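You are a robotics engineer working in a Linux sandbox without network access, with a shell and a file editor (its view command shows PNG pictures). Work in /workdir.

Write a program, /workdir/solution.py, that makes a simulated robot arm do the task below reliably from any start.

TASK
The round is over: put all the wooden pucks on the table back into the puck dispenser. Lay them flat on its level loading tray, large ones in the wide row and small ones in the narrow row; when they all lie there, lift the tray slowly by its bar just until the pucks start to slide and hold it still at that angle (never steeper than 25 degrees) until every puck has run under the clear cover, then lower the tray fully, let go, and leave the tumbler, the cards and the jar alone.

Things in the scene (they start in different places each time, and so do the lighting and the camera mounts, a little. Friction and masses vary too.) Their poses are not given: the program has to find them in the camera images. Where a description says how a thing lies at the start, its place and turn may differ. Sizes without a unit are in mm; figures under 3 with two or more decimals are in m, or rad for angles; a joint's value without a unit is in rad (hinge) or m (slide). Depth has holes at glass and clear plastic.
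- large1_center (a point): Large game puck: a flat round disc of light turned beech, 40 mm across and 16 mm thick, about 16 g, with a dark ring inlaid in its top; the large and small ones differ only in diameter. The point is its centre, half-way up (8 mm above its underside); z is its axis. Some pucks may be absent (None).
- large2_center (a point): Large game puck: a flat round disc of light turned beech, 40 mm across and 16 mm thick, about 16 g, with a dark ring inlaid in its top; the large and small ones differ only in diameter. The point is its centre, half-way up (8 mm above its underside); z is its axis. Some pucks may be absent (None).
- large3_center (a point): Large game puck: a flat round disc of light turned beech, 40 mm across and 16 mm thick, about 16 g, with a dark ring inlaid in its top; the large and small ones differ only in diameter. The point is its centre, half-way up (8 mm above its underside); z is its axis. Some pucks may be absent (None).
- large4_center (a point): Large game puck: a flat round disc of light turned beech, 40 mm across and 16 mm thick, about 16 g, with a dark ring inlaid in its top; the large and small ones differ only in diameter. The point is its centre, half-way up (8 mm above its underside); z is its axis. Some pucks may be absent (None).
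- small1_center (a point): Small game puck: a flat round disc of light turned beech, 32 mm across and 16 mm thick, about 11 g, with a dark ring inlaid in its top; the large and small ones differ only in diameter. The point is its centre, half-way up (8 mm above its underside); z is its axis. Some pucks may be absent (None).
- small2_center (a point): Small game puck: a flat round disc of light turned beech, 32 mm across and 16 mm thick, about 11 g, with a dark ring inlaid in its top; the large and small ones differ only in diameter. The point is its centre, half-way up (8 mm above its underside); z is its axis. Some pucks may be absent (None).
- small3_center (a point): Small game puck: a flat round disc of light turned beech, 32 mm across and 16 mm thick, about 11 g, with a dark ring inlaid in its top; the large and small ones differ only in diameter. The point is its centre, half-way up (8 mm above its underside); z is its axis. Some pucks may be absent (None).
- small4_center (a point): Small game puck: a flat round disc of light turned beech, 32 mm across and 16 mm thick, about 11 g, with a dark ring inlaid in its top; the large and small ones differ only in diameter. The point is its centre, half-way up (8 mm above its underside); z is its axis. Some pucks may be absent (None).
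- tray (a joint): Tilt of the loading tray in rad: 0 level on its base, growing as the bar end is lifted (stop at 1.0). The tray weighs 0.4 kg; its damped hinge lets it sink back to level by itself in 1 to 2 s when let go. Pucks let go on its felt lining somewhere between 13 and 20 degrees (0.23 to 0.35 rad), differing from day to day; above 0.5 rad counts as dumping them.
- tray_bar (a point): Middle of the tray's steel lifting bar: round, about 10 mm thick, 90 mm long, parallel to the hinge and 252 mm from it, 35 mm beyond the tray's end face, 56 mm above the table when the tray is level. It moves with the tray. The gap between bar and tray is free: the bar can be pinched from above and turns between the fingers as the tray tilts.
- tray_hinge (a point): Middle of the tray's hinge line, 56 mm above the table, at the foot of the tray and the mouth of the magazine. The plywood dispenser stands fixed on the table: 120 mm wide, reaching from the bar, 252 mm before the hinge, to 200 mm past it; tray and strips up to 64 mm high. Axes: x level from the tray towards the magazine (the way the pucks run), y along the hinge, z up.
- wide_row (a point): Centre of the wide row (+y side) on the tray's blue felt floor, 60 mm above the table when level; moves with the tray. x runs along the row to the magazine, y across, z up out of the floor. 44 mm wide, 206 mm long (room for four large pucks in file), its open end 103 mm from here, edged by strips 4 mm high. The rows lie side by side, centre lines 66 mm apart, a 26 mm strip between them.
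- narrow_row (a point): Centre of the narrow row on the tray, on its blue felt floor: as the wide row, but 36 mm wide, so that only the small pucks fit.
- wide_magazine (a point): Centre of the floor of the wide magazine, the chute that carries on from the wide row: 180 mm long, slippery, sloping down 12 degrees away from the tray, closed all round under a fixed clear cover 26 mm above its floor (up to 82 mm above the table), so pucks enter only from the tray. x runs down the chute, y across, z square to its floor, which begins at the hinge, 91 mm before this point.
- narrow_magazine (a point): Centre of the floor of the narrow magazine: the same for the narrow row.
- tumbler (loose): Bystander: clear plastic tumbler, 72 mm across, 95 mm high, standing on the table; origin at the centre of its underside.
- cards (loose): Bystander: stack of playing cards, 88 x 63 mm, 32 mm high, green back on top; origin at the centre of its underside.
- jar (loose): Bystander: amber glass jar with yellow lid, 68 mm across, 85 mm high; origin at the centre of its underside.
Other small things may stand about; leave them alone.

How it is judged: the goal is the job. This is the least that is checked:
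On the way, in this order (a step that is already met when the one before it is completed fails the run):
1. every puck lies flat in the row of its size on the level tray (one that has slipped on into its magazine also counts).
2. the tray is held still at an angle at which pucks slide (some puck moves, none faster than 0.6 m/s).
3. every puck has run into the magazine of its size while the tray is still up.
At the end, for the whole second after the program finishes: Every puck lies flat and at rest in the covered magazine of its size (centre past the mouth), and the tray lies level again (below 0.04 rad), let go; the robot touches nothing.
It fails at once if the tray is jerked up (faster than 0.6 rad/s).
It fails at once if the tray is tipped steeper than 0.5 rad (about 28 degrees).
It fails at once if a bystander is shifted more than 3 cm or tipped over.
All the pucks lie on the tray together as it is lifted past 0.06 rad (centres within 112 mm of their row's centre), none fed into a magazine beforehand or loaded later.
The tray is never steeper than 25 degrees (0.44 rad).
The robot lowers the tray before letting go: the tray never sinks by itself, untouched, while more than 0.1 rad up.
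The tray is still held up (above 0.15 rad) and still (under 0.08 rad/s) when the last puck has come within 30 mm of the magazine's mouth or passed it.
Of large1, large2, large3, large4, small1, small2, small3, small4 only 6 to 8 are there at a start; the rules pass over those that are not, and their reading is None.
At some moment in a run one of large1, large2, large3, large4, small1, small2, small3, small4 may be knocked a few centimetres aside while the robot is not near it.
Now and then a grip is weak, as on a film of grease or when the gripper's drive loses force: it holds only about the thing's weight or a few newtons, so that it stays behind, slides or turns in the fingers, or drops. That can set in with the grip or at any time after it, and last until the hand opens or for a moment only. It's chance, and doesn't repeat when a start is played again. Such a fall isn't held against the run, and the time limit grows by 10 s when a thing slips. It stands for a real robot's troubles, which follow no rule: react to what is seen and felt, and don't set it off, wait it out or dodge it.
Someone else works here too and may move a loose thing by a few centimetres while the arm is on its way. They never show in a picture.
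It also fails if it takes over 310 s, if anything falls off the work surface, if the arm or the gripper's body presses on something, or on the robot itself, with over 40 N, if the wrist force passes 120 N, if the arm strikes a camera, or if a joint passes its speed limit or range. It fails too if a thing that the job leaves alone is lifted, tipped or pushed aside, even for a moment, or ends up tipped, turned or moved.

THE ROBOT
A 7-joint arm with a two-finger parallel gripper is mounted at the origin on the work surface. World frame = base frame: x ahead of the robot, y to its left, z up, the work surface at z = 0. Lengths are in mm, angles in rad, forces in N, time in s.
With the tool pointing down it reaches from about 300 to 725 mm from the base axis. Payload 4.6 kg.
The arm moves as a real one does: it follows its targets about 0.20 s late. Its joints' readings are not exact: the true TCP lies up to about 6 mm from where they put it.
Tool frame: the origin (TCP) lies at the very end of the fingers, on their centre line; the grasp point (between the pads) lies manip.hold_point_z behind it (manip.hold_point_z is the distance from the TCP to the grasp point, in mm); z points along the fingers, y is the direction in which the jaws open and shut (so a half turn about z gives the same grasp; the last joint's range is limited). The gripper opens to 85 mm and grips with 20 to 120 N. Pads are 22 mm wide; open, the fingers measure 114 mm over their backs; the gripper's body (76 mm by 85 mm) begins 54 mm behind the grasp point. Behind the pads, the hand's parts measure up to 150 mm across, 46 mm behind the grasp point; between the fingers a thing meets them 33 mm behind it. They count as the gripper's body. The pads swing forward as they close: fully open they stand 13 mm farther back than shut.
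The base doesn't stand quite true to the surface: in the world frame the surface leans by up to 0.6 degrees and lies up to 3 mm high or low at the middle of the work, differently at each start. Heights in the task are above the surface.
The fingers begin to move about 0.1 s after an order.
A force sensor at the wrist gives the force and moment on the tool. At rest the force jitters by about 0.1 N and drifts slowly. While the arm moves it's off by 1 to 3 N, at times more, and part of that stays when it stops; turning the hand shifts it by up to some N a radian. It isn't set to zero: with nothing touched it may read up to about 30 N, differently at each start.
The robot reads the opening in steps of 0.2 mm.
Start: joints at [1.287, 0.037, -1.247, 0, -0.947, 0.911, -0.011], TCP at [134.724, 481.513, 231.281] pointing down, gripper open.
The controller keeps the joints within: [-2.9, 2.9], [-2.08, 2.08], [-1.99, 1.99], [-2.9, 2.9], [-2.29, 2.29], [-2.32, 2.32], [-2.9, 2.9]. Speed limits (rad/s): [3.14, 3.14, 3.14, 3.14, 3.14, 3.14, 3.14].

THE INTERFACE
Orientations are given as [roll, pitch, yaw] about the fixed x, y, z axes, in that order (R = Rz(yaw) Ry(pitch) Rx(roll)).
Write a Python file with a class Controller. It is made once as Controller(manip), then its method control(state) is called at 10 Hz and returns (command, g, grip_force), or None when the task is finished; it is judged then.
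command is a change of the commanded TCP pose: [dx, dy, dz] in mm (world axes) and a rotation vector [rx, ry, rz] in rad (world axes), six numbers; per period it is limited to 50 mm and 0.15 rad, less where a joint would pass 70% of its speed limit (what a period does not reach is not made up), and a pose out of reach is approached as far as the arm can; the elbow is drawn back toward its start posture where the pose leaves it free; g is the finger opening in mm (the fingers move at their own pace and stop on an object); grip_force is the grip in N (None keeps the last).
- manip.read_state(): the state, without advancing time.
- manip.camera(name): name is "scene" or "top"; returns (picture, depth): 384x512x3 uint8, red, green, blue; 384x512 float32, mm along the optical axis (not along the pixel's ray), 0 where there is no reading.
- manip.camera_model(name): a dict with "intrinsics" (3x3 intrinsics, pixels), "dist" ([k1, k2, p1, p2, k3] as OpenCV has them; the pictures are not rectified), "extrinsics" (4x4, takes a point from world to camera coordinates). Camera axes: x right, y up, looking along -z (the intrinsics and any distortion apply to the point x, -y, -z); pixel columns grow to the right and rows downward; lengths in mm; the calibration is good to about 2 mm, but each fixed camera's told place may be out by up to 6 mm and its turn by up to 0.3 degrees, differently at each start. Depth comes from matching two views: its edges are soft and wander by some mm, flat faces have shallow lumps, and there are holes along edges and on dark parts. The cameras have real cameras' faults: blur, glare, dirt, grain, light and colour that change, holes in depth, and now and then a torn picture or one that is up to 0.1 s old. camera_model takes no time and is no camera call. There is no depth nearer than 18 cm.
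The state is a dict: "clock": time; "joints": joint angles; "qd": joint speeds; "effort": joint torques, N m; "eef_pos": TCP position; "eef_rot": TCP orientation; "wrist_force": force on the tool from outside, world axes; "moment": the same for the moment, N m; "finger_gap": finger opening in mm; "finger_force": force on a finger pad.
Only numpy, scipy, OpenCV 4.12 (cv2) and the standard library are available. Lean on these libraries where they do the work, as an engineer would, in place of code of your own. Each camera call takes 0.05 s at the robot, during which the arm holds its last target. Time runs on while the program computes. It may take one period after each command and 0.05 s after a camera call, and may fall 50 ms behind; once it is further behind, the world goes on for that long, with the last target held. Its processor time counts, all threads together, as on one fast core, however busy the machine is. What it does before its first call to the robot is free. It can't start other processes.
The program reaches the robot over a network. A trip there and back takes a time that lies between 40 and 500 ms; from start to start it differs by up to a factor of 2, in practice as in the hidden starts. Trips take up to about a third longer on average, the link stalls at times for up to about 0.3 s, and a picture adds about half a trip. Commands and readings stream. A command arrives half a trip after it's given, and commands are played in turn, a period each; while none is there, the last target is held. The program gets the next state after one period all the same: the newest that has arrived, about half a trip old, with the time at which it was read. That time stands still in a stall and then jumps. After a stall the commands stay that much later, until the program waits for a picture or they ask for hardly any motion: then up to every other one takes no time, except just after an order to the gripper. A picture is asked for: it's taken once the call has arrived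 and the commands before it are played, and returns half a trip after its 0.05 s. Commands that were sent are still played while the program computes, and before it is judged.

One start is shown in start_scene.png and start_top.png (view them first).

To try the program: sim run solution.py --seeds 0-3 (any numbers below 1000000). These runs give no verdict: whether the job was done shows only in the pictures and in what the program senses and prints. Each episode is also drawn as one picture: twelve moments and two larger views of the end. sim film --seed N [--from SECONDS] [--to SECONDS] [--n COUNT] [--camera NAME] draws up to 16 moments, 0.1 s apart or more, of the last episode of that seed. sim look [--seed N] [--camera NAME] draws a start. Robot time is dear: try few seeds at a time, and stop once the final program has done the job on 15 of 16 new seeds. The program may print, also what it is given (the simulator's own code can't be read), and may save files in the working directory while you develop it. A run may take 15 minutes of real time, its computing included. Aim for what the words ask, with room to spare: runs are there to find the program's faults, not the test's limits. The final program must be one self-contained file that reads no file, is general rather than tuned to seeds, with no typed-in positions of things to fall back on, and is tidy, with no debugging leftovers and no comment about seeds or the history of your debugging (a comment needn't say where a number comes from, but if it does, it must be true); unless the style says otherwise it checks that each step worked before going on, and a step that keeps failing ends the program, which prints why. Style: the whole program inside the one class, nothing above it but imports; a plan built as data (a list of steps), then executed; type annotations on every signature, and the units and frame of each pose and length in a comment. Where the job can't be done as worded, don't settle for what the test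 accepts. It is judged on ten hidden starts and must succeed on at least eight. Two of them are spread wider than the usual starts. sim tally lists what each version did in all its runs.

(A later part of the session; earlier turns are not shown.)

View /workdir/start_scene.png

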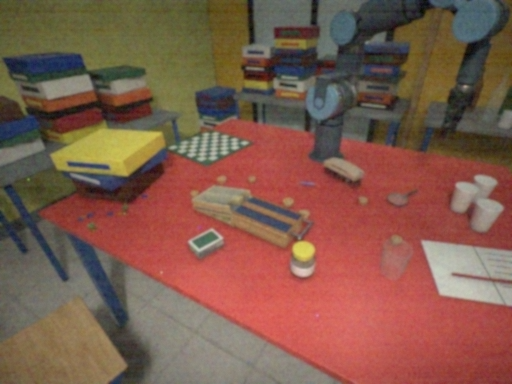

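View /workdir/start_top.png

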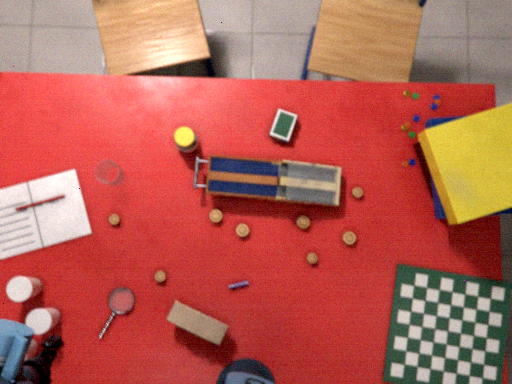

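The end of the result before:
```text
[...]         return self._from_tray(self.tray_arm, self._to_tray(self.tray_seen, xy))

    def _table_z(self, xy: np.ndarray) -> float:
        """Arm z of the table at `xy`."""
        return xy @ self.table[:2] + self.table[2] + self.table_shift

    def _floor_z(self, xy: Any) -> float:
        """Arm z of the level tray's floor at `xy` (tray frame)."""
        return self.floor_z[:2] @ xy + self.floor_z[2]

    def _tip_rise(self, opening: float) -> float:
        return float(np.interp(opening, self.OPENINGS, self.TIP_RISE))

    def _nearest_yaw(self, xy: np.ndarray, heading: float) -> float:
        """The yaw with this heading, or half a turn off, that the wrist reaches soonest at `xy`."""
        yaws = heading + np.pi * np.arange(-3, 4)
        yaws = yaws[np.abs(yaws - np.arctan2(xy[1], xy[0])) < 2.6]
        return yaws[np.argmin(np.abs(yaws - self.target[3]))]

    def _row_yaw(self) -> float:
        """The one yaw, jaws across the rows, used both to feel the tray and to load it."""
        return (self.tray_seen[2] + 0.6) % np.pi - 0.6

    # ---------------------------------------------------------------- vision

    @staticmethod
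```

```bash
cd /workdir; PYTHONPATH=dev python3 - <<'E'
from ed import *
F('_pour','    # -------','''
    def _pour(self) -> Motion:
        """Raise the tray in small steps, holding it still for as long as pucks are sliding."""
        self.pucks = []
        yield from self._tilt_to(self.TILT_START, 0.07)
        rows = None
        moved_at = None  # s, when a puck was last seen to move
        occupied_at = np.inf  # rad, the tilt at which a puck was last seen on the tray
        holds_left = 30  # looks; flickering light must not hold the tray at one angle for ever
        while True:
            yield from self._wait(3)
            self._check_bar()
            colour, depth = self._photograph(1)
            side_view, _ = self.manip.camera("scene")
            before, rows = rows, [*self._row_profiles("top", colour),
                                  *self._row_profiles("scene", side_view)]
            if not self._rows_empty(colour, depth):
                occupied_at = self.tilt
            if before is None:
                continue
            if any(map(self._has_shifted, before, rows)):
                moved_at = self.state["clock"]
            if moved_at is not None:
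                if self.state["clock"] - moved_at < 1.8 and holds_left > 0:
                    holds_left -= 1
                    continue
                # The arm hides the tray's far end, so the magazines have to confirm the job; if
                # glare hides them, a little more tilt sends down any puck that was left behind.
                if self._all_stored(colour) or self.tilt > occupied_at + 0.02:
                    yield from self._wait(5)
                    return
            if self.tilt + self.TILT_STEP > self.TILT_MAX:
                raise self.Fault("the pucks were not seen to run down at the steepest tilt")
            yield from self._tilt_to(self.tilt + self.TILT_STEP, 0.035)

    def _lower_tray(self) -> Motion:
        """Let the tray down until its base is felt to carry it, then let go."""
        # The last stretch is felt, since the bar may have slid down between the pads.
        yield from self._tilt_to(min(self.tilt, 0.065), 0.12)
        if self._bar_is_held():
            yield from self._creep(self.DOWN, self.BAR_RADIUS * self.tilt + 4.0)
        yield from self._set_opening(self.BAR_OPENING)
        self.tilt, self.at_bar = 0.0, False
        yield from self._move_z(self.target[2] + 30.0, speed=50.0)
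''')
R('''        yield from self._move_z(self.target[2] + 20.0, speed=80.0)
''','''        if self.target[2] < self.TRAVEL_Z:
            yield from self._move_z(self.target[2] + 20.0, speed=80.0)
''')
F('_choose_grasp','    # -------','''
    def _choose_grasp(self, puck: dict) -> tuple[float, float, float, float]:
        """The roomiest grasp: heading (rad), TCP's shift along it, opening and clearance (mm)."""
        points = self._surroundings(puck)
        tips = 0.0 if puck["top"] == self.THICKNESS else puck["top"] - 7.0  # their lowest height
        grasps = []
        for turn, shift, spare in itertools.product(np.radians(np.arange(-90.0, 90.0, 7.5)),
                                                    (0.0, -6.0, 6.0), (22.0, 14.0, 9.0)):
            heading, opening = self.tray_seen[2] + turn, puck["size"] + spare
            local = np.abs(points[:, :2] @ self._axes(heading).T - [shift, 0.0])  # hand frame
            # Boxes round pads, links and body: half x, half y, underside above the fingertips.
            boxes = ((self.PAD_HALF_WIDTH, opening / 2 + 14.5, 2.0),
                     (19.0, opening / 2 + 26.0, 32.0), (20.0, 72.0, 52.0), (38.0, 43.0, 66.0))
            clearance = 25.0
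            for half_x, half_y, underside in boxes:
                beyond = local[points[:, 2] > tips + underside] - [half_x, half_y]
                gaps = np.hypot(*np.maximum(beyond, 0.0).T) + np.minimum(beyond.max(axis=1), 0.0)
                clearance = gaps.min(initial=clearance)
            score = min(clearance, 1.5 * spare - 8.0) - abs(turn)
            if shift:  # an off-centre grip is only worth it where there is no room otherwise
                score = min(score, 6.0) - 2.0
            grasps.append((score, heading, shift, opening, clearance))
        return max(grasps)[1:]
''')
R('from typing','import itertools\nfrom typing')
R('''        heading, opening, clearance = self._choose_grasp(puck)
        xy = self._seen_to_arm(puck["xy"])
''','''        heading, shift, opening, clearance = self._choose_grasp(puck)
        xy = self._seen_to_arm(puck["xy"]) + shift * self._axes(heading)[0]
        yaw = self._nearest_yaw(xy, heading)
''')
R('''        yield from self._travel(xy, self._nearest_yaw(xy, heading))
        margin = 6.0 if clearance > 5.0 else 45.0
''','''        yield from self._travel(xy, yaw)
        margin = 6.0 if clearance > 5.0 else 45.0  # above the puck, from where the way is felt
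''')
R('self.held = (size, grip_height)','self.held = (size, grip_height, -shift * np.cos(yaw - heading))')
R('''        self.held = (self.LARGE, self.GRIP_HEIGHT)  # size and grip height of the held puck
''','''        # The held puck's size, grip height and centre's x in the hand frame, mm.
        self.held = (self.LARGE, self.GRIP_HEIGHT, 0.0)
''')
F('_place','    def _pinch_bar','''
    def _place(self) -> Motion:
        """Lay the held puck in the next slot of its row, jaws across the row."""
        size, grip_height, off_centre = self.held
        slot = np.array([self._free_slot(size), self.ROW_Y[size]])  # tray frame
        rest_z = self._floor_z(slot) + grip_height - self._tip_rise(size)  # TCP, arm frame
        yaw = self._row_yaw()
        in_hand = off_centre * self._axes(yaw)[0]  # TCP to puck, arm axes
        route = [slot]
        if self._to_tray(self.tray_arm, self.target[:2])[0] > 0.0:
            base_side = np.sign(self._to_tray(self.tray_arm, np.zeros(2))[1])
            route.insert(0, [slot[0] / 2, 110.0 * base_side])  # round the magazine
        for point in route:
            yield from self._travel(self._from_tray(self.tray_arm, point) - in_hand, yaw)
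            self._check_held("the puck slipped out on the way")
        highest = max([self.FLOOR + self.THICKNESS] + [p["top"] for p in self.pucks])
        yield from self._move_z(rest_z + highest - self.FLOOR + 6.0)
        yield from self._settle()
        self._check_held("the puck slipped out over the tray")
        # A contact above the floor is a neighbour, a strip or a puck that has slid in the
        # fingers: try farther on or beside it, and leave the last word to the camera.
        for forward, sideways in ((4.0, 1.5), (10.0, -3.0), (34.0, 1.5), (None, None)):
            way = self.target[2] - rest_z
            touch = yield from self._feel(self.DOWN, way + 8.0, way - 5.0)
            self._check_held("the puck slipped out over the tray")
            excess = touch[2] - rest_z
            if excess < 3.3 or sideways is None:
                break
            if excess > 14.0:
                slot[0] = min(slot[0] + forward, self.LAST_SLOT)
            else:
                slot[1] += sideways
            yield from self._move_z(touch[2] + 2.0)
            xy = self._from_tray(self.tray_arm, slot) - in_hand
            yield from self._move(np.append(xy, touch[2] + 2.0))
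        yield from self._move_z(touch[2])
        yield from self._set_opening(size + 10.0)
        self.pucks.append({"xy": self._from_tray(self.tray_seen, slot), "size": size,
                           "top": self.FLOOR + self.THICKNESS, "laid": True, "axis": None})
        yield from self._move_z(self.target[2] + 25.0, speed=150.0)
''')
R('''            if (puck["laid"] and puck["size"] == size and puck["top"] == self.FLOOR + self.THICKNESS
                    and abs(y - self.ROW_Y[size]) < 3.0 and x < self._slot(size, len(seated)) + 14.0):
''','''            flat = puck["laid"] and puck["top"] == self.FLOOR + self.THICKNESS
            in_row = puck["size"] == size and abs(y - self.ROW_Y[size]) < 3.0
            if flat and in_row and x < self._slot(size, len(seated)) + 14.0:
''')
R('''        goal = Rotation.from_rotvec(rotation) * Rotation.from_euler("xyz", [np.pi, 0.0, self.target[3]])
''','''        upright = Rotation.from_euler("xyz", [np.pi, 0.0, self.target[3]])
        goal = Rotation.from_rotvec(rotation) * upright
''')
R('''                inside = (x > self.TRAY_END - 6.0) & (x < -35.0) & (np.abs(y) < self.HALF_WIDTH - 2.0)
''','''                inside = ((x > self.TRAY_END - 6.0) & (x < -35.0)
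                          & (np.abs(y) < self.HALF_WIDTH - 2.0))
''')
R('''        centre, sides, degrees = cv2.minAreaRect(xy[labels == 1 + np.argmax(felt)].astype(np.float32))
''','''        plateau = xy[labels == 1 + np.argmax(felt)].astype(np.float32)
        centre, sides, degrees = cv2.minAreaRect(plateau)
''')
R('Recognise the pucks that were laid, and keep unseen pucks unless the depth shows them gone.','Recognise the pucks that were laid; keep unseen ones unless depth shows them gone.')
R('This picture without pucks: the table smoothed, the empty dispenser in the present light.','This picture without pucks: the table smoothed, the empty dispenser in this light.')
R('''        return fit.x[:2], fit.x[2], np.std(fit.fun) / np.std(self._unexplained(light, values - behind))
''','''        contrast = np.std(self._unexplained(light, values - behind))
        return fit.x[:2], fit.x[2], np.std(fit.fun) / contrast
''')
R('''        glare = np.clip((backdrop[..., 1] - 190.0) / 50.0, 0.0, 1.0) * ~self._over_dispenser(xy, 20.0)
''','''        glare = np.clip((backdrop[..., 1] - 190.0) / 50.0, 0.0, 1.0)
        glare[self._over_dispenser(xy, 20.0)] = 0.0
''')
R('''        bright = points[change > (np.mean(wood[core] - behind[core]) + np.percentile(change, 20)) / 2]
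''','''        halfway = (np.mean(wood[core] - behind[core]) + np.percentile(change, 20)) / 2
        bright = points[change > halfway]
''')
R('''        on_edge = standing > 20.0 and 1.9 < stretch < 8.0 and 20.0 < diameter < 32.0
        if on_edge:
''','''        if standing > 20.0 and 1.9 < stretch < 8.0 and 20.0 < diameter < 32.0:  # on its edge
''')
R('A line through the pucks of a row: x on the level tray, x and height on the tilted one.','A line through a row\'s pucks: tray x when level, tray x and height when tilted.')
R('''        unexplained = max(before.std(), after.std()) * np.sqrt(1.0 - np.clip(likeness, 0.0, 1.0) ** 2)
        return likeness < 0.92 and unexplained > 8.0
''','''        unlike = np.sqrt(1.0 - np.clip(likeness, 0.0, 1.0) ** 2)
        return likeness < 0.92 and unlike * max(before.std(), after.std()) > 8.0
''')
R('''        top = np.where(x < 0.0, self.STRIP_TOP, self.COVER_TOP - self.CHUTE_SLOPE * np.maximum(x - 25.0, 0.0))
''','''        cover = self.COVER_TOP - self.CHUTE_SLOPE * np.maximum(x - 25.0, 0.0)
        top = np.where(x < 0.0, self.STRIP_TOP, cover)
''')
def D(sig,doc):
    import ed
    i=ed.s.index('    def '+sig+'(');j=ed.s.index(':\n',i)+2
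    ed.s=ed.s[:j]+'        """'+doc+'"""\n'+ed.s[j:]
D('_from_tray','Tray-frame `xy` in the frame (seen or arm) in which the pose `tray` is given.')
D('_to_tray','The reverse of _from_tray.')
D('_tip_rise','How far (mm, hand frame) the fingertips stand behind the TCP at this opening.')
D('_heights','Each pixel\'s height above the table, mm.')
D('_in_reach','Which of the points `xy` (seen frame) lie in the arm\'s sector, plus `margin` mm.')
D('_fit_table','The table\'s plane z = a x + b y + c (mm, world frame by the top camera).')
D('_over_dispenser','Which of the points `xy` (seen frame) lie over tray or magazine, plus `margin` mm.')
D('_move_z','Straight up or down to `z` (mm, arm frame).')
D('_look','Step out of the top camera\'s way and take stock.')
D('_seen_to_arm','A seen x, y in the arm frame, tied together at the tray.')
W()
E
awk 'length>100{print FILENAME": "FNR": "length}' solution.py; python3 -m pyflakes solution.py 2>&1 | head
python3 - <<'E'
t=open('/workdir/dev/tail.py').read()
t=t.replace("s.pk=('picked',s.source['xy'],s.source['size'],s.source['top'],","s.pk=('picked',s.target[:2],s.held,").replace("{s.Wd}","{int(r)}").replace("np.array(getattr(s,'S',[])),","")
open('/workdir/dev/tail.py','w').write(t)
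E
cat > dev/wall.py <<'E'
VERBOSE=False
TMAX=150
Logged=Controller
class Controller(Logged):
    n=0
    def _choose_grasp(s,p):
        r=super()._choose_grasp(p); s.P('grasp',s._to_tray(s.tray_seen,p['xy']),p['size'],np.array(r)); return r
    def _loose_pucks(s):
        l=super()._loose_pucks()
        if s.n in (2,3): l.sort(key=lambda p:(p['size'],-s._to_tray(s.tray_seen,p['xy'])[1]))
        if s.n==1: l.sort(key=lambda p:(-p['size'],np.linalg.norm(s._to_tray(s.tray_seen,p['xy'])-[-150,-80])))
        return l
    def _place(s):
        s.n+=1
        if s.n not in (1,3):
            yield from super()._place(); return
        size=s.held[0]; xy=s._from_tray(s.tray_arm,[-150 if s.n==1 else -110,-60-size/2-14]); yaw=s.tray_seen[2]+np.pi/2
        yield from s._travel(xy,yaw); yield from s._move_z(s._table_z(xy)+25)
        r=yield from s._creep(s.DOWN,25.); yield from s._move_z(r[2]+1)
        d=np.append(s._axes(s.tray_arm[2])[1],0)
        yield from s._creep(d,20.); yield from s._set_opening(size+12)
        yield from s._move(s.target[:3]-d*8,40.);yield from s._move_z(100,80.)
E
cat solution.py dev/tail.py dev/wall.py > dev/run.py; sim run dev/run.py --seeds 15 | cut -c1-300
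```

```text
seed 15: ran (149.74 s, 1.62 s of it while the program computed)
  peaks (forces smoothed over 0.04 s; joint_speed as a share of its limit): {'wrist_N': 27.4, 'joint_speed': 0.56}; upsets: ['small1 knocked at 35.2 s']
  printed:
    /workdir/data/r_221684426.pkl
    0.1   seen 7 []
    22.5 tray [599.91  -7.74  -1.75] arm-seen [-1.91 -4.55 -1.86] floor [-7.62 -3.56 53.77] cam slope -8.218157581452617 shift -2.5
    22.5 grasp [-400.1  -217.69] 40.0 [-1.75  0.   62.   25.  ]
    40.8   seen 6 []
    40.8 grasp [ 208.14 -142.82] 40.0 [-1.75  0.   62.   25.  ]
    56.2 picked [ 419.78 -191.07] (40.0, 6.0, np.float64(-0.0)) gap 38.0 shift -2.0 placed [-182.   31.] excess 1.4
    58.4   seen 6 [(40, -179.5, 31.5)]
    58.4 grasp [429.19   8.33] 32.0 [-1.75  0.   54.   25.  ]
    77.9   seen 5 [(40, -179.5, 31.5)]
    77.9 grasp [  61.34 -142.83] 32.0 [-0.7  0.  54.  25. ]
    92.5 picked [446.41 -46.7 ] (32.0, 6.0, np.float64(-0.0)) gap 29.8 shift -1.8 placed [-186.  -35.] excess 1.0
    94.5   seen 5 [(40, -179.5, 31.5), (32, -185.5, -34.6)]
    94.5 grasp [352.42  19.24] 40.0 [-1.75  0.   62.   25.  ]
    109.9 picked [ 552.98 -362.35] (40.0, 6.0, np.float64(0.0)) gap 38.0 shift -1.7 placed [-133.54   31.  ] excess 1.4
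    112.1   seen 5 [(40, -179.4, 31.4), (40, -136.5, 31.4), (32, -185.6, -34.6)]
    112.1 grasp [ 376.2  -140.89] 40.0 [-1.75  0.   62.   25.  ]
    126.8 picked [ 391.19 -356.69] (40.0, 6.0, np.float64(0.0)) gap 38.0 shift -1.6 placed [-86.  31.] excess 1.5
    129.1   seen 5 [(40, -179.5, 31.4), (40, -136.4, 31.4), (40, -88.5, 31.4), (32, -185.5, -34.6)]
    129.1 grasp [-168.31 -262.25] 32.0 [-1.75  0.   54.   25.  ]
    141.1 picked [370.64 200.81] (32.0, 6.0, np.float64(0.0)) gap 29.8 shift -1.8 placed [-138.  -35.] excess 1.0
    143.1   seen 5 [(40, -179.5, 31.4), (40, -136.5, 31.3), (40, -88.4, 31.4), (32, -185.5, -34.6), (32, -137.0, -34.8)]
    143 s, trying to lay every puck in its row: only 5 of 7 pucks are in sight
    143.1   seen 5 [(40, -179.4, 31.3), (40, -136.6, 31.3), (40, -88.4, 31.3), (32, -185.5, -34.6), (32, -137.0, -34.8)]
    143 s, trying to lay every puck in its row: only 5 of 7 pucks are in sight
    143.1   seen 5 [(40, -179.5, 31.4), (40, -136.5, 31.3), (40, -88.4, 31.4), (32, -185.5, -34.6), (32, -137.0, -34.8)]
    143 s, trying to lay every puck in its row: only 5 of 7 pucks are in sight
    143.1   seen 5 [(40, -179.5, 31.4), (40, -136.5, 31.3), (40, -88.4, 31.4), (32, -185.4, -34.7), (32, -137.0, -34.8)]
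    143 s, trying to lay every puck in its row: only 5 of 7 pucks are in sight
    143.1   seen 5 [(40, -179.5, 31.4), (40, -136.6, 31.4), (40, -88.5, 31.3), (32, -185.5, -34.6), (32, -136.9, -34.8)]
    143 s, trying to lay every puck in its row: only 5 of 7 pucks are in sight
    143.1   seen 5 [(40, -179.5, 31.4), (40, -136.5, 31.4), (40, -88.4, 31.4), (32, -185.5, -34.6), (32, -137.0, -34.8)]
    143 s, trying to lay every puck in its row: only 5 of 7 pucks are in sight
    143.1   seen 5 [(40, -179.5, 31.4), (40, -136.6, 31.3), (40, -88.4, 31.4), (32, -185.5, -34.6), (32, -136.9, -34.8)]
    143 s, trying to lay every puck in its row: only 5 of 7 pucks are in sight
    143.1   seen 5 [(40, -179.4, 31.4), (40, -136.6, 31.3), (40, -88.4, 31.4), (32, -185.5, -34.6), (32, -136.9, -34.8)]
    143 s, trying to lay every puck in its row: only 5 of 7 pucks are in sight
    143.1   seen 5 [(40, -179.5, 31.3), (40, -136.5, 31.4), (40, -88.4, 31.3), (32, -185.5, -34.6), (32, -136.9, -34.8)]
    143 s, trying to lay every puck in its row: only 5 of 7 pucks are in sight
    143.1   seen 5 [(40, -179.5, 31.4), (40, -136.5, 31.3), (40, -88.5, 31.4), (32, -185.5, -34.6), (32, -136.9, -34.8)]
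    143 s, trying to lay every puck in its row: only 5 of 7 pucks are in sight
    143.1   seen 5 [(40, -179.4, 31.3), (40, -136.5, 31.3), (40, -88.4, 31.4), (32, -185.5, -34.6), (32, -136.9, -34.8)]
    143 s, trying to lay every puck in its row: only 5 of 7 pucks are in sight
    143.1   seen 5 [(40, -179.5, 31.4), (40, -136.5, 31.3), (40, -88.4, 31.4), (32, -185.4, -34.6), (32, -136.9, -34.8)]
    Stopped: could not lay every puck in its row: only 5 of 7 pucks are in sight
seed 15 drawn, picture: /workdir/pics/film_59_15.png
1 run
```

```bash
cd /workdir; cat > dev/t6.py <<'E'
import sys,pickle,numpy as np,cv2
sys.path.insert(0,'.')
from solution import Controller
from v3 import proj
np.set_printoptions(precision=2,suppress=True,linewidth=200)
class M:
    def __init__(s,d): s.d=d;s.q=[]
    def camera_model(s,n): return s.d['models'][n]
    def camera(s,n): return s.q.pop(0)
r=pickle.load(open(sys.argv[1],'rb'));m=M(r);c=Controller(m);c.target=np.array([134,481,231,1.3])
G={}
for t,n,tilt,im,d in r['pics']: G.setdefault(t,[]).append((im,d.astype('f4')))
def tr(fr,ev,arg):
    if fr.f_code.co_name!='_measure_puck':return
    def loc(fr,ev,arg):
        L=fr.f_locals
        if ev=='return':
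            p=c._to_tray(c.tray_seen,c._ground(14.,L['peak']))
            if -200<p[0]<-60 and -110<p[1]<-55: print('   ',p,fr.f_lineno,arg is not None,{k:np.round(L[k],2) for k in ('top','diameter','misfit','stretch','centre') if k in L})
        return loc
    return loc
sys.settrace(tr)
for i,(t,q) in enumerate(G.items()):
    m.q=list(q)
    if i==0:list(c._survey())
    else: col,d=c._photograph(3);c._read_scene(col,d)
    print(t,len(c.pucks))
sys.settrace(None)
h=c._heights(d);a=cv2.applyColorMap(np.clip((np.nan_to_num(h)+10)*3,0,255).astype('u1'),cv2.COLORMAP_TURBO)
b=c._backdrop(col);w=lambda p:2*p[...,1]-p[...,2]
ims=[col[...,::-1],b[...,::-1],a,np.dstack([(w(col)-w(b)+60).clip(0,255)]*3)]
cv2.imwrite('pics/z.png',cv2.resize(np.hstack([x[150:240,170:270].astype('u1') for x in ims]),None,fx=5,fy=5,interpolation=cv2.INTER_CUBIC))
E
OMP_NUM_THREADS=1 python3 dev/t6.py data/r_221684426.pkl; grep -n "return None" solution.py
```

View /workdir/pics/z.png

```text
0.1417 7
    [-149.92  -85.68] 886 False {'top': np.float64(16.0), 'diameter': np.float64(27.46), 'misfit': np.float64(0.66), 'stretch': np.float64(1.24), 'centre': array([541.6 , 154.93])}
40.7583 6
    [-149.92  -85.68] 886 False {'top': np.float64(16.0), 'diameter': np.float64(27.67), 'misfit': np.float64(0.66), 'stretch': np.float64(1.14), 'centre': array([541.72, 155.  ])}
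58.4 6
    [-113.73  -71.93] 886 False {'top': np.float64(16.0), 'diameter': np.float64(29.73), 'misfit': np.float64(0.61), 'stretch': np.float64(1.26), 'centre': array([546.94, 116.04])}
    [-149.92  -85.68] 886 False {'top': np.float64(16.0), 'diameter': np.float64(25.51), 'misfit': np.float64(0.67), 'stretch': np.float64(1.39), 'centre': array([541.6 , 157.05])}
77.8833 5
    [-113.73  -71.93] 886 False {'top': np.float64(16.0), 'diameter': np.float64(29.71), 'misfit': np.float64(0.62), 'stretch': np.float64(1.24), 'centre': array([546.98, 116.19])}
    [-149.92  -85.68] 886 False {'top': np.float64(16.0), 'diameter': np.float64(25.41), 'misfit': np.float64(0.67), 'stretch': np.float64(1.35), 'centre': array([541.51, 156.87])}
94.525 5
    [-113.73  -71.93] 886 False {'top': np.float64(16.0), 'diameter': np.float64(29.7), 'misfit': np.float64(0.6), 'stretch': np.float64(1.4), 'centre': array([547.15, 116.23])}
    [-149.92  -85.68] 886 False {'top': np.float64(16.0), 'diameter': np.float64(25.71), 'misfit': np.float64(0.66), 'stretch': np.float64(1.42), 'centre': array([541.59, 156.66])}
112.0833 5
    [-113.73  -71.93] 886 False {'top': np.float64(16.0), 'diameter': np.float64(29.66), 'misfit': np.float64(0.61), 'stretch': np.float64(1.19), 'centre': array([546.87, 116.26])}
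    [-149.92  -85.68] 886 False {'top': np.float64(16.0), 'diameter': np.float64(25.63), 'misfit': np.float64(0.67), 'stretch': np.float64(1.35), 'centre': array([541.61, 156.95])}
129.0667 5
    [-110.6   -71.31] 886 False {'top': np.float64(16.0), 'diameter': np.float64(30.1), 'misfit': np.float64(0.62), 'stretch': np.float64(1.23), 'centre': array([547.1 , 116.34])}
    [-149.92  -85.68] 886 False {'top': np.float64(16.0), 'diameter': np.float64(25.6), 'misfit': np.float64(0.67), 'stretch': np.float64(1.33), 'centre': array([541.45, 156.36])}
143.05 5
145:        return None
153:        return None if command is None else (command, self.opening, self.GRIP_FORCE)
589:                return None
850:            return None
855:                return None
859:            return None
863:            return None  # this stood here from the start, too tall for a puck
865:            return None
876:            return None
886:        return None
```

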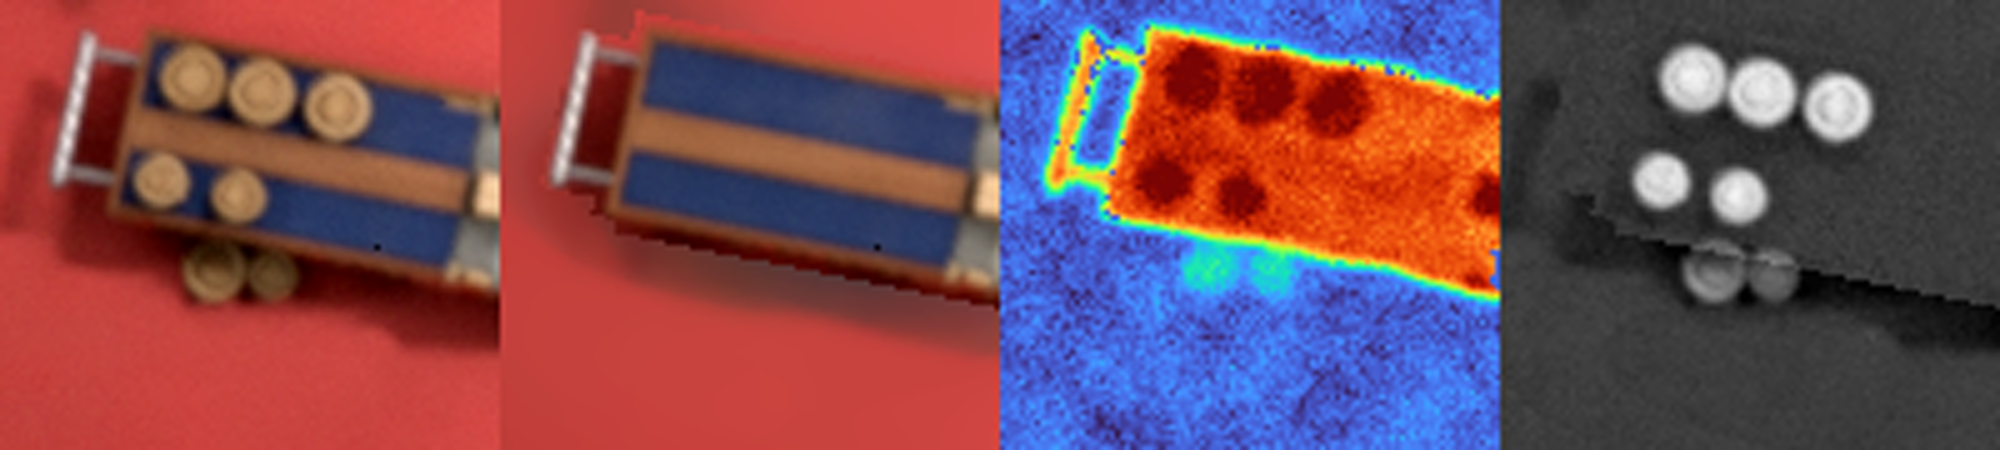

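```bash
cd /workdir; PYTHONPATH=dev python3 - <<'E'
from ed import *
R('''        backdrop = cv2.medianBlur(colour.astype(np.uint8), 31).astype(np.float32)
''','''        wider_than_puck = cv2.getStructuringElement(cv2.MORPH_ELLIPSE, (19, 19))
        backdrop = cv2.morphologyEx(cv2.GaussianBlur(colour, (0, 0), 1.2), cv2.MORPH_OPEN,
                                    wider_than_puck)
''')
R('the table smoothed, the empty dispenser in this light','the bare table and the empty dispenser in this light')
R('.max(axis=-1) > 35.0','.max(axis=-1) > 45.0')
W()
t=open('dev/t3.py').read()
t=t.replace(";c.Q.clear()","").replace("c._choose_grasp(p)[2]","c._choose_grasp(p)[3]")
t=t.replace("    acc=[q for q in c.Q if any(q[0] is p['xy'] for p in c.pucks)];A+=[q[1:] for q in acc]\n","")
t=t.replace(",[np.array(q[1:]) for q in c.Q if not any(q is a for a in acc) and q[2]<.7])",")")
t=t.replace("o=[];A=[]","""o=[];A=[];import time
def tr(fr,ev,arg):
    if fr.f_code.co_name!='_measure_puck':return
    def loc(fr,ev,arg):
        L=fr.f_locals
        if ev=='return' and arg is not None: A.append([L[k] for k in ('diameter','misfit','stretch','standing')])
        return loc
    return loc
sys.settrace(tr)""")
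open('dev/t3.py','w').write(t)
t=open('dev/t2.py').read()
t=t.replace("c.Q.clear();","");t=t[:t.index("        for q in [q")]
t=t.replace("[int(p['size']) for p in c.pucks]","[(int(p['size']),*c._to_tray(c.tray_seen,p['xy']).round(1).tolist()) for p in c.pucks if abs(c._to_tray(c.tray_seen,p['xy'])[1])<100][-4:]").replace("elif tilt==0:","elif tilt>0: continue\n        elif tilt==0:")
open('dev/t2.py','w').write(t)
E
export OMP_NUM_THREADS=1; python3 dev/t6.py data/r_221684426.pkl | head -12; python3 dev/t3.py; python3 dev/t2.py data/r_221684426.pkl data/r_219978056.pkl data/r_219763143.pkl data/r_221381573.pkl data/r_221135597.pkl data/r_220312726.pkl
```

```text
0.1417 7
    [-149.92  -85.68] 888 False {'top': np.float64(16.0), 'diameter': np.float64(27.31), 'misfit': np.float64(0.58), 'stretch': np.float64(1.69), 'centre': array([541.53, 154.85])}
40.7583 6
    [-149.92  -85.68] 888 False {'top': np.float64(16.0), 'diameter': np.float64(27.51), 'misfit': np.float64(0.59), 'stretch': np.float64(1.46), 'centre': array([541.67, 154.82])}
58.4 6
    [-113.07  -75.07] 887 True {'top': np.float64(16.0), 'diameter': np.float64(30.39), 'misfit': np.float64(0.42), 'stretch': np.float64(1.35), 'centre': array([546.68, 116.9 ])}
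    [-149.92  -85.68] 888 False {'top': np.float64(16.0), 'diameter': np.float64(28.13), 'misfit': np.float64(0.58), 'stretch': np.float64(1.4), 'centre': array([542.11, 155.72])}
77.8833 6
    [-113.07  -75.07] 887 True {'top': np.float64(16.0), 'diameter': np.float64(30.51), 'misfit': np.float64(0.43), 'stretch': np.float64(1.33), 'centre': array([546.76, 117.05])}
    [-149.92  -85.68] 888 False {'top': np.float64(16.0), 'diameter': np.float64(27.83), 'misfit': np.float64(0.59), 'stretch': np.float64(1.61), 'centre': array([542.03, 155.51])}
94.525 6
    [-113.07  -75.07] 887 True {'top': np.float64(16.0), 'diameter': np.float64(30.63), 'misfit': np.float64(0.41), 'stretch': np.float64(1.31), 'centre': array([546.9 , 117.08])}
0 [ 621.39 -107.94   -1.71] 7 3 [25. 25. 25. 19. 25. 25. 25.]
1 [658.94 -77.16  -1.7 ] 8 4 [25. 25. 25. 22. 25. 25. 25. 25.]
2 [ 642.48 -105.99   -1.76] 7 4 [25. 25. 25. 25. 25. 25. 25.]
3 [616.99 -60.62  -1.67] 7 4 [25. 25. 25. 25. 25. 25. 25.]
4 [599.92  -7.72  -1.75] 7 4 [25. 25. 25. 25. 25. 25. 25.]
5 [ 642.39 -114.32   -1.63] 7 4 [25. 25. 25. 25. 25. 25. 25.]
6 [617.48 -81.28  -1.42] 8 4 [25. 25. 25. 25. 25. 25. 25. 25.]
7 [622.66 -52.53  -1.62] 6 3 [25. 23. 25. 25. 25. 25.]
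8 [634.34 -70.3   -1.74] 8 4 [25. 25. 25. 25. 25. 25. 25. 25.]
9 [635.23 -38.04  -1.56] 6 3 [25. 25. 25. 25. 25. 25.]
10 [ 654.89 -135.49   -1.74] 7 3 [25. 25. 25. 25. 25. 25. 25.]
11 [642.64 -71.48  -1.74] 6 3 [25. 25. 25. 25. 25. 25.]
12 [666.39 -24.6   -1.51] 8 4 [25. 25. 25. 25. 25. 25. 25. 25.]
13 [654.58 -95.17  -1.57] 8 4 [25. 25. 25. 25. 25. 25. 25. 25.]
14 [ 649.38 -131.33   -1.73] 8 4 [25. 25. 25. 25. 25. 25. 25. 25.]
15 [628.33 -95.87  -1.62] 8 4 [25. 25. 24. 25. 25. 25. 25. 25.]
16 [535.32  25.94  -1.49] 5 2 [25. 19. 25. 25. 25.]
17 [ 657.75 -134.55   -1.64] 8 4 [14. 22. 25. 25. 25. 25. 25. 25.]
18 [626.48 -54.1   -1.75] 6 2 [25. 25. 25. 25. 25. 25.]
19 [623.49  12.14  -1.66] 8 4 [25. 22. 25. 25. 25. 25. 25. 25.]
20 [657.75   4.97  -1.53] 8 4 [25. 15.  6. 18. 25. 25. 25. 25.]
21 [527.81  -1.74  -1.64] 6 2 [25. 25. 14. 11. 25. 25.]
22 [667.49  -9.69  -1.58] 8 4 [25. 25. 25. 25. 25. 25. 25. 25.]
23 [651.08 -69.16  -1.67] 6 3 [25. 11. 20. 25. 25. 25.]
24 [602.55  -9.18  -1.51] 6 3 [11. 25. 25. 25. 25. 25.]
25 [ 499.79 -170.25   -1.61] 6 3 [25. 25. 25. 25.  9.  9.]
26 [ 528.16 -148.25   -1.39] 7 3 [17. 16. 25. 25. 22. 25. 25.]
27 [656.54 -11.89  -1.49] 6 3 [25. 25. 25. 25. 25. 25.]
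28 [668.72 -82.26  -1.52] 6 3 [25. 25. 25. 25. 25. 25.]
29 [661.2  -79.73  -1.65] 8 4 [22.  9. 25. 25. 25. 25. 25. 25.]
[26.96  0.11  1.   10.86] [42.3   0.32  1.59 19.5 ] [37.14 37.18 37.61 38.37 38.45 38.56]
data/r_221684426.pkl
0.1 7 [(40, 352.9, 19.4), (32, 405.5, -60.6)] 0.67
40.8 6 [(40, 352.9, 19.5), (32, 429.4, 8.5)] 0.37
58.4 6 [(40, -179.5, 31.5), (40, 352.9, 19.4), (32, 429.5, 8.6)] 0.26
77.9 6 [(40, -179.5, 31.5), (40, 352.8, 19.5), (32, -113.1, -74.7)] 0.25
94.5 6 [(40, -179.5, 31.5), (32, -185.5, -34.6), (40, 352.8, 19.5), (32, -113.2, -74.7)] 0.25
112.1 6 [(40, -179.4, 31.4), (40, -136.5, 31.4), (32, -185.6, -34.6), (32, -113.3, -74.6)] 0.25
129.1 6 [(40, -136.4, 31.4), (40, -88.5, 31.4), (32, -185.5, -34.6), (32, -113.2, -74.8)] 0.26
143.1 6 [(40, -88.4, 31.4), (32, -185.5, -34.6), (32, -137.0, -34.8), (32, -113.3, -74.6)] 5.73
data/r_219978056.pkl
0.2 7 [(32, 253.7, -73.1), (32, 315.1, -63.0)] 0.66
34.4 7 [(40, -179.6, 30.6), (32, 292.6, -15.6), (32, 254.2, -72.4)] 0.41
50.1 7 [(40, -132.4, 31.2), (32, 292.7, -15.9), (32, 253.7, -73.3), (40, -179.6, 30.6)] 0.27
66.6 7 [(40, -131.9, 31.2), (40, -87.9, 31.4), (32, 292.9, -15.7), (32, 253.7, -73.1)] 0.26
84.1 7 [(40, -88.2, 31.4), (40, -38.2, 31.5), (32, 292.9, -16.3), (32, 253.7, -73.5)] 0.41
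99.4 7 [(40, -38.2, 31.3), (32, -185.7, -35.1), (32, 293.4, -15.9), (32, 254.1, -72.5)] 0.48
116.7 7 [(40, -38.2, 31.4), (32, -185.6, -35.1), (32, -140.6, -35.3), (32, 293.0, -16.3)] 0.5
134.5 7 [(40, -38.2, 31.3), (32, -185.8, -35.0), (32, -140.6, -34.9), (32, -92.5, -34.9)] 0.51
165.5 0 [] 0.36
data/r_219763143.pkl
0.1 7 [(32, 254.0, -73.9), (32, 315.5, -64.0)] 0.7
36.1 7 [(40, -179.5, 30.9), (32, 293.1, -16.3), (32, 253.8, -73.4)] 0.27
52.9 7 [(40, -172.2, 29.8), (32, 293.2, -16.8), (32, 254.1, -74.0), (40, -179.5, 30.9)] 0.27
data/r_221381573.pkl
0.1 7 [(32, 260.8, -25.8)] 0.59
44.8 7 [(32, 260.8, -25.8)] 0.28
61.7 7 [(32, 260.8, -25.7)] 0.26
75.7 7 [(40, -180.7, 31.5), (32, 260.9, -25.8)] 0.28
data/r_221135597.pkl
0.2 7 [(32, 260.8, -25.9)] 1.0
44.8 7 [(32, 260.9, -25.8)] 0.28
55.3 7 [(32, 260.9, -25.9)] 0.4
69.2 7 [(40, -180.6, 31.2), (32, 260.8, -25.9)] 0.23
78.6 7 [(40, -180.6, 31.2), (32, 260.8, -25.9)] 0.26
data/r_220312726.pkl
0.2 6 [] 0.52
33.9 6 [(40, -180.8, 31.8)] 0.22
49.4 6 [(40, -180.8, 31.8), (40, -129.7, -36.5)] 0.22
61.7 6 [(40, -133.9, 31.3), (40, -180.7, 31.8)] 0.42
78.6 6 [(40, -80.3, 29.3), (40, -133.8, 31.3), (40, -180.7, 31.8)] 0.42
93.8 6 [(40, -80.3, 29.3), (40, -133.8, 31.2), (40, -180.7, 31.8), (32, -187.1, -34.0)] 0.42
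110.2 6 [(40, -133.8, 31.3), (40, -180.7, 31.8), (32, -156.2, -33.2), (32, -186.9, -33.9)] 0.39
127.4 6 [(40, -180.8, 31.9), (32, -91.9, -34.1), (32, -156.1, -33.2), (32, -186.9, -33.9)] 0.22
138.9 6 [(40, -180.5, 31.8), (32, -91.8, -34.1), (32, -156.0, -33.0), (32, -186.8, -33.9)] 0.22
169.5 0 [] 0.29
```

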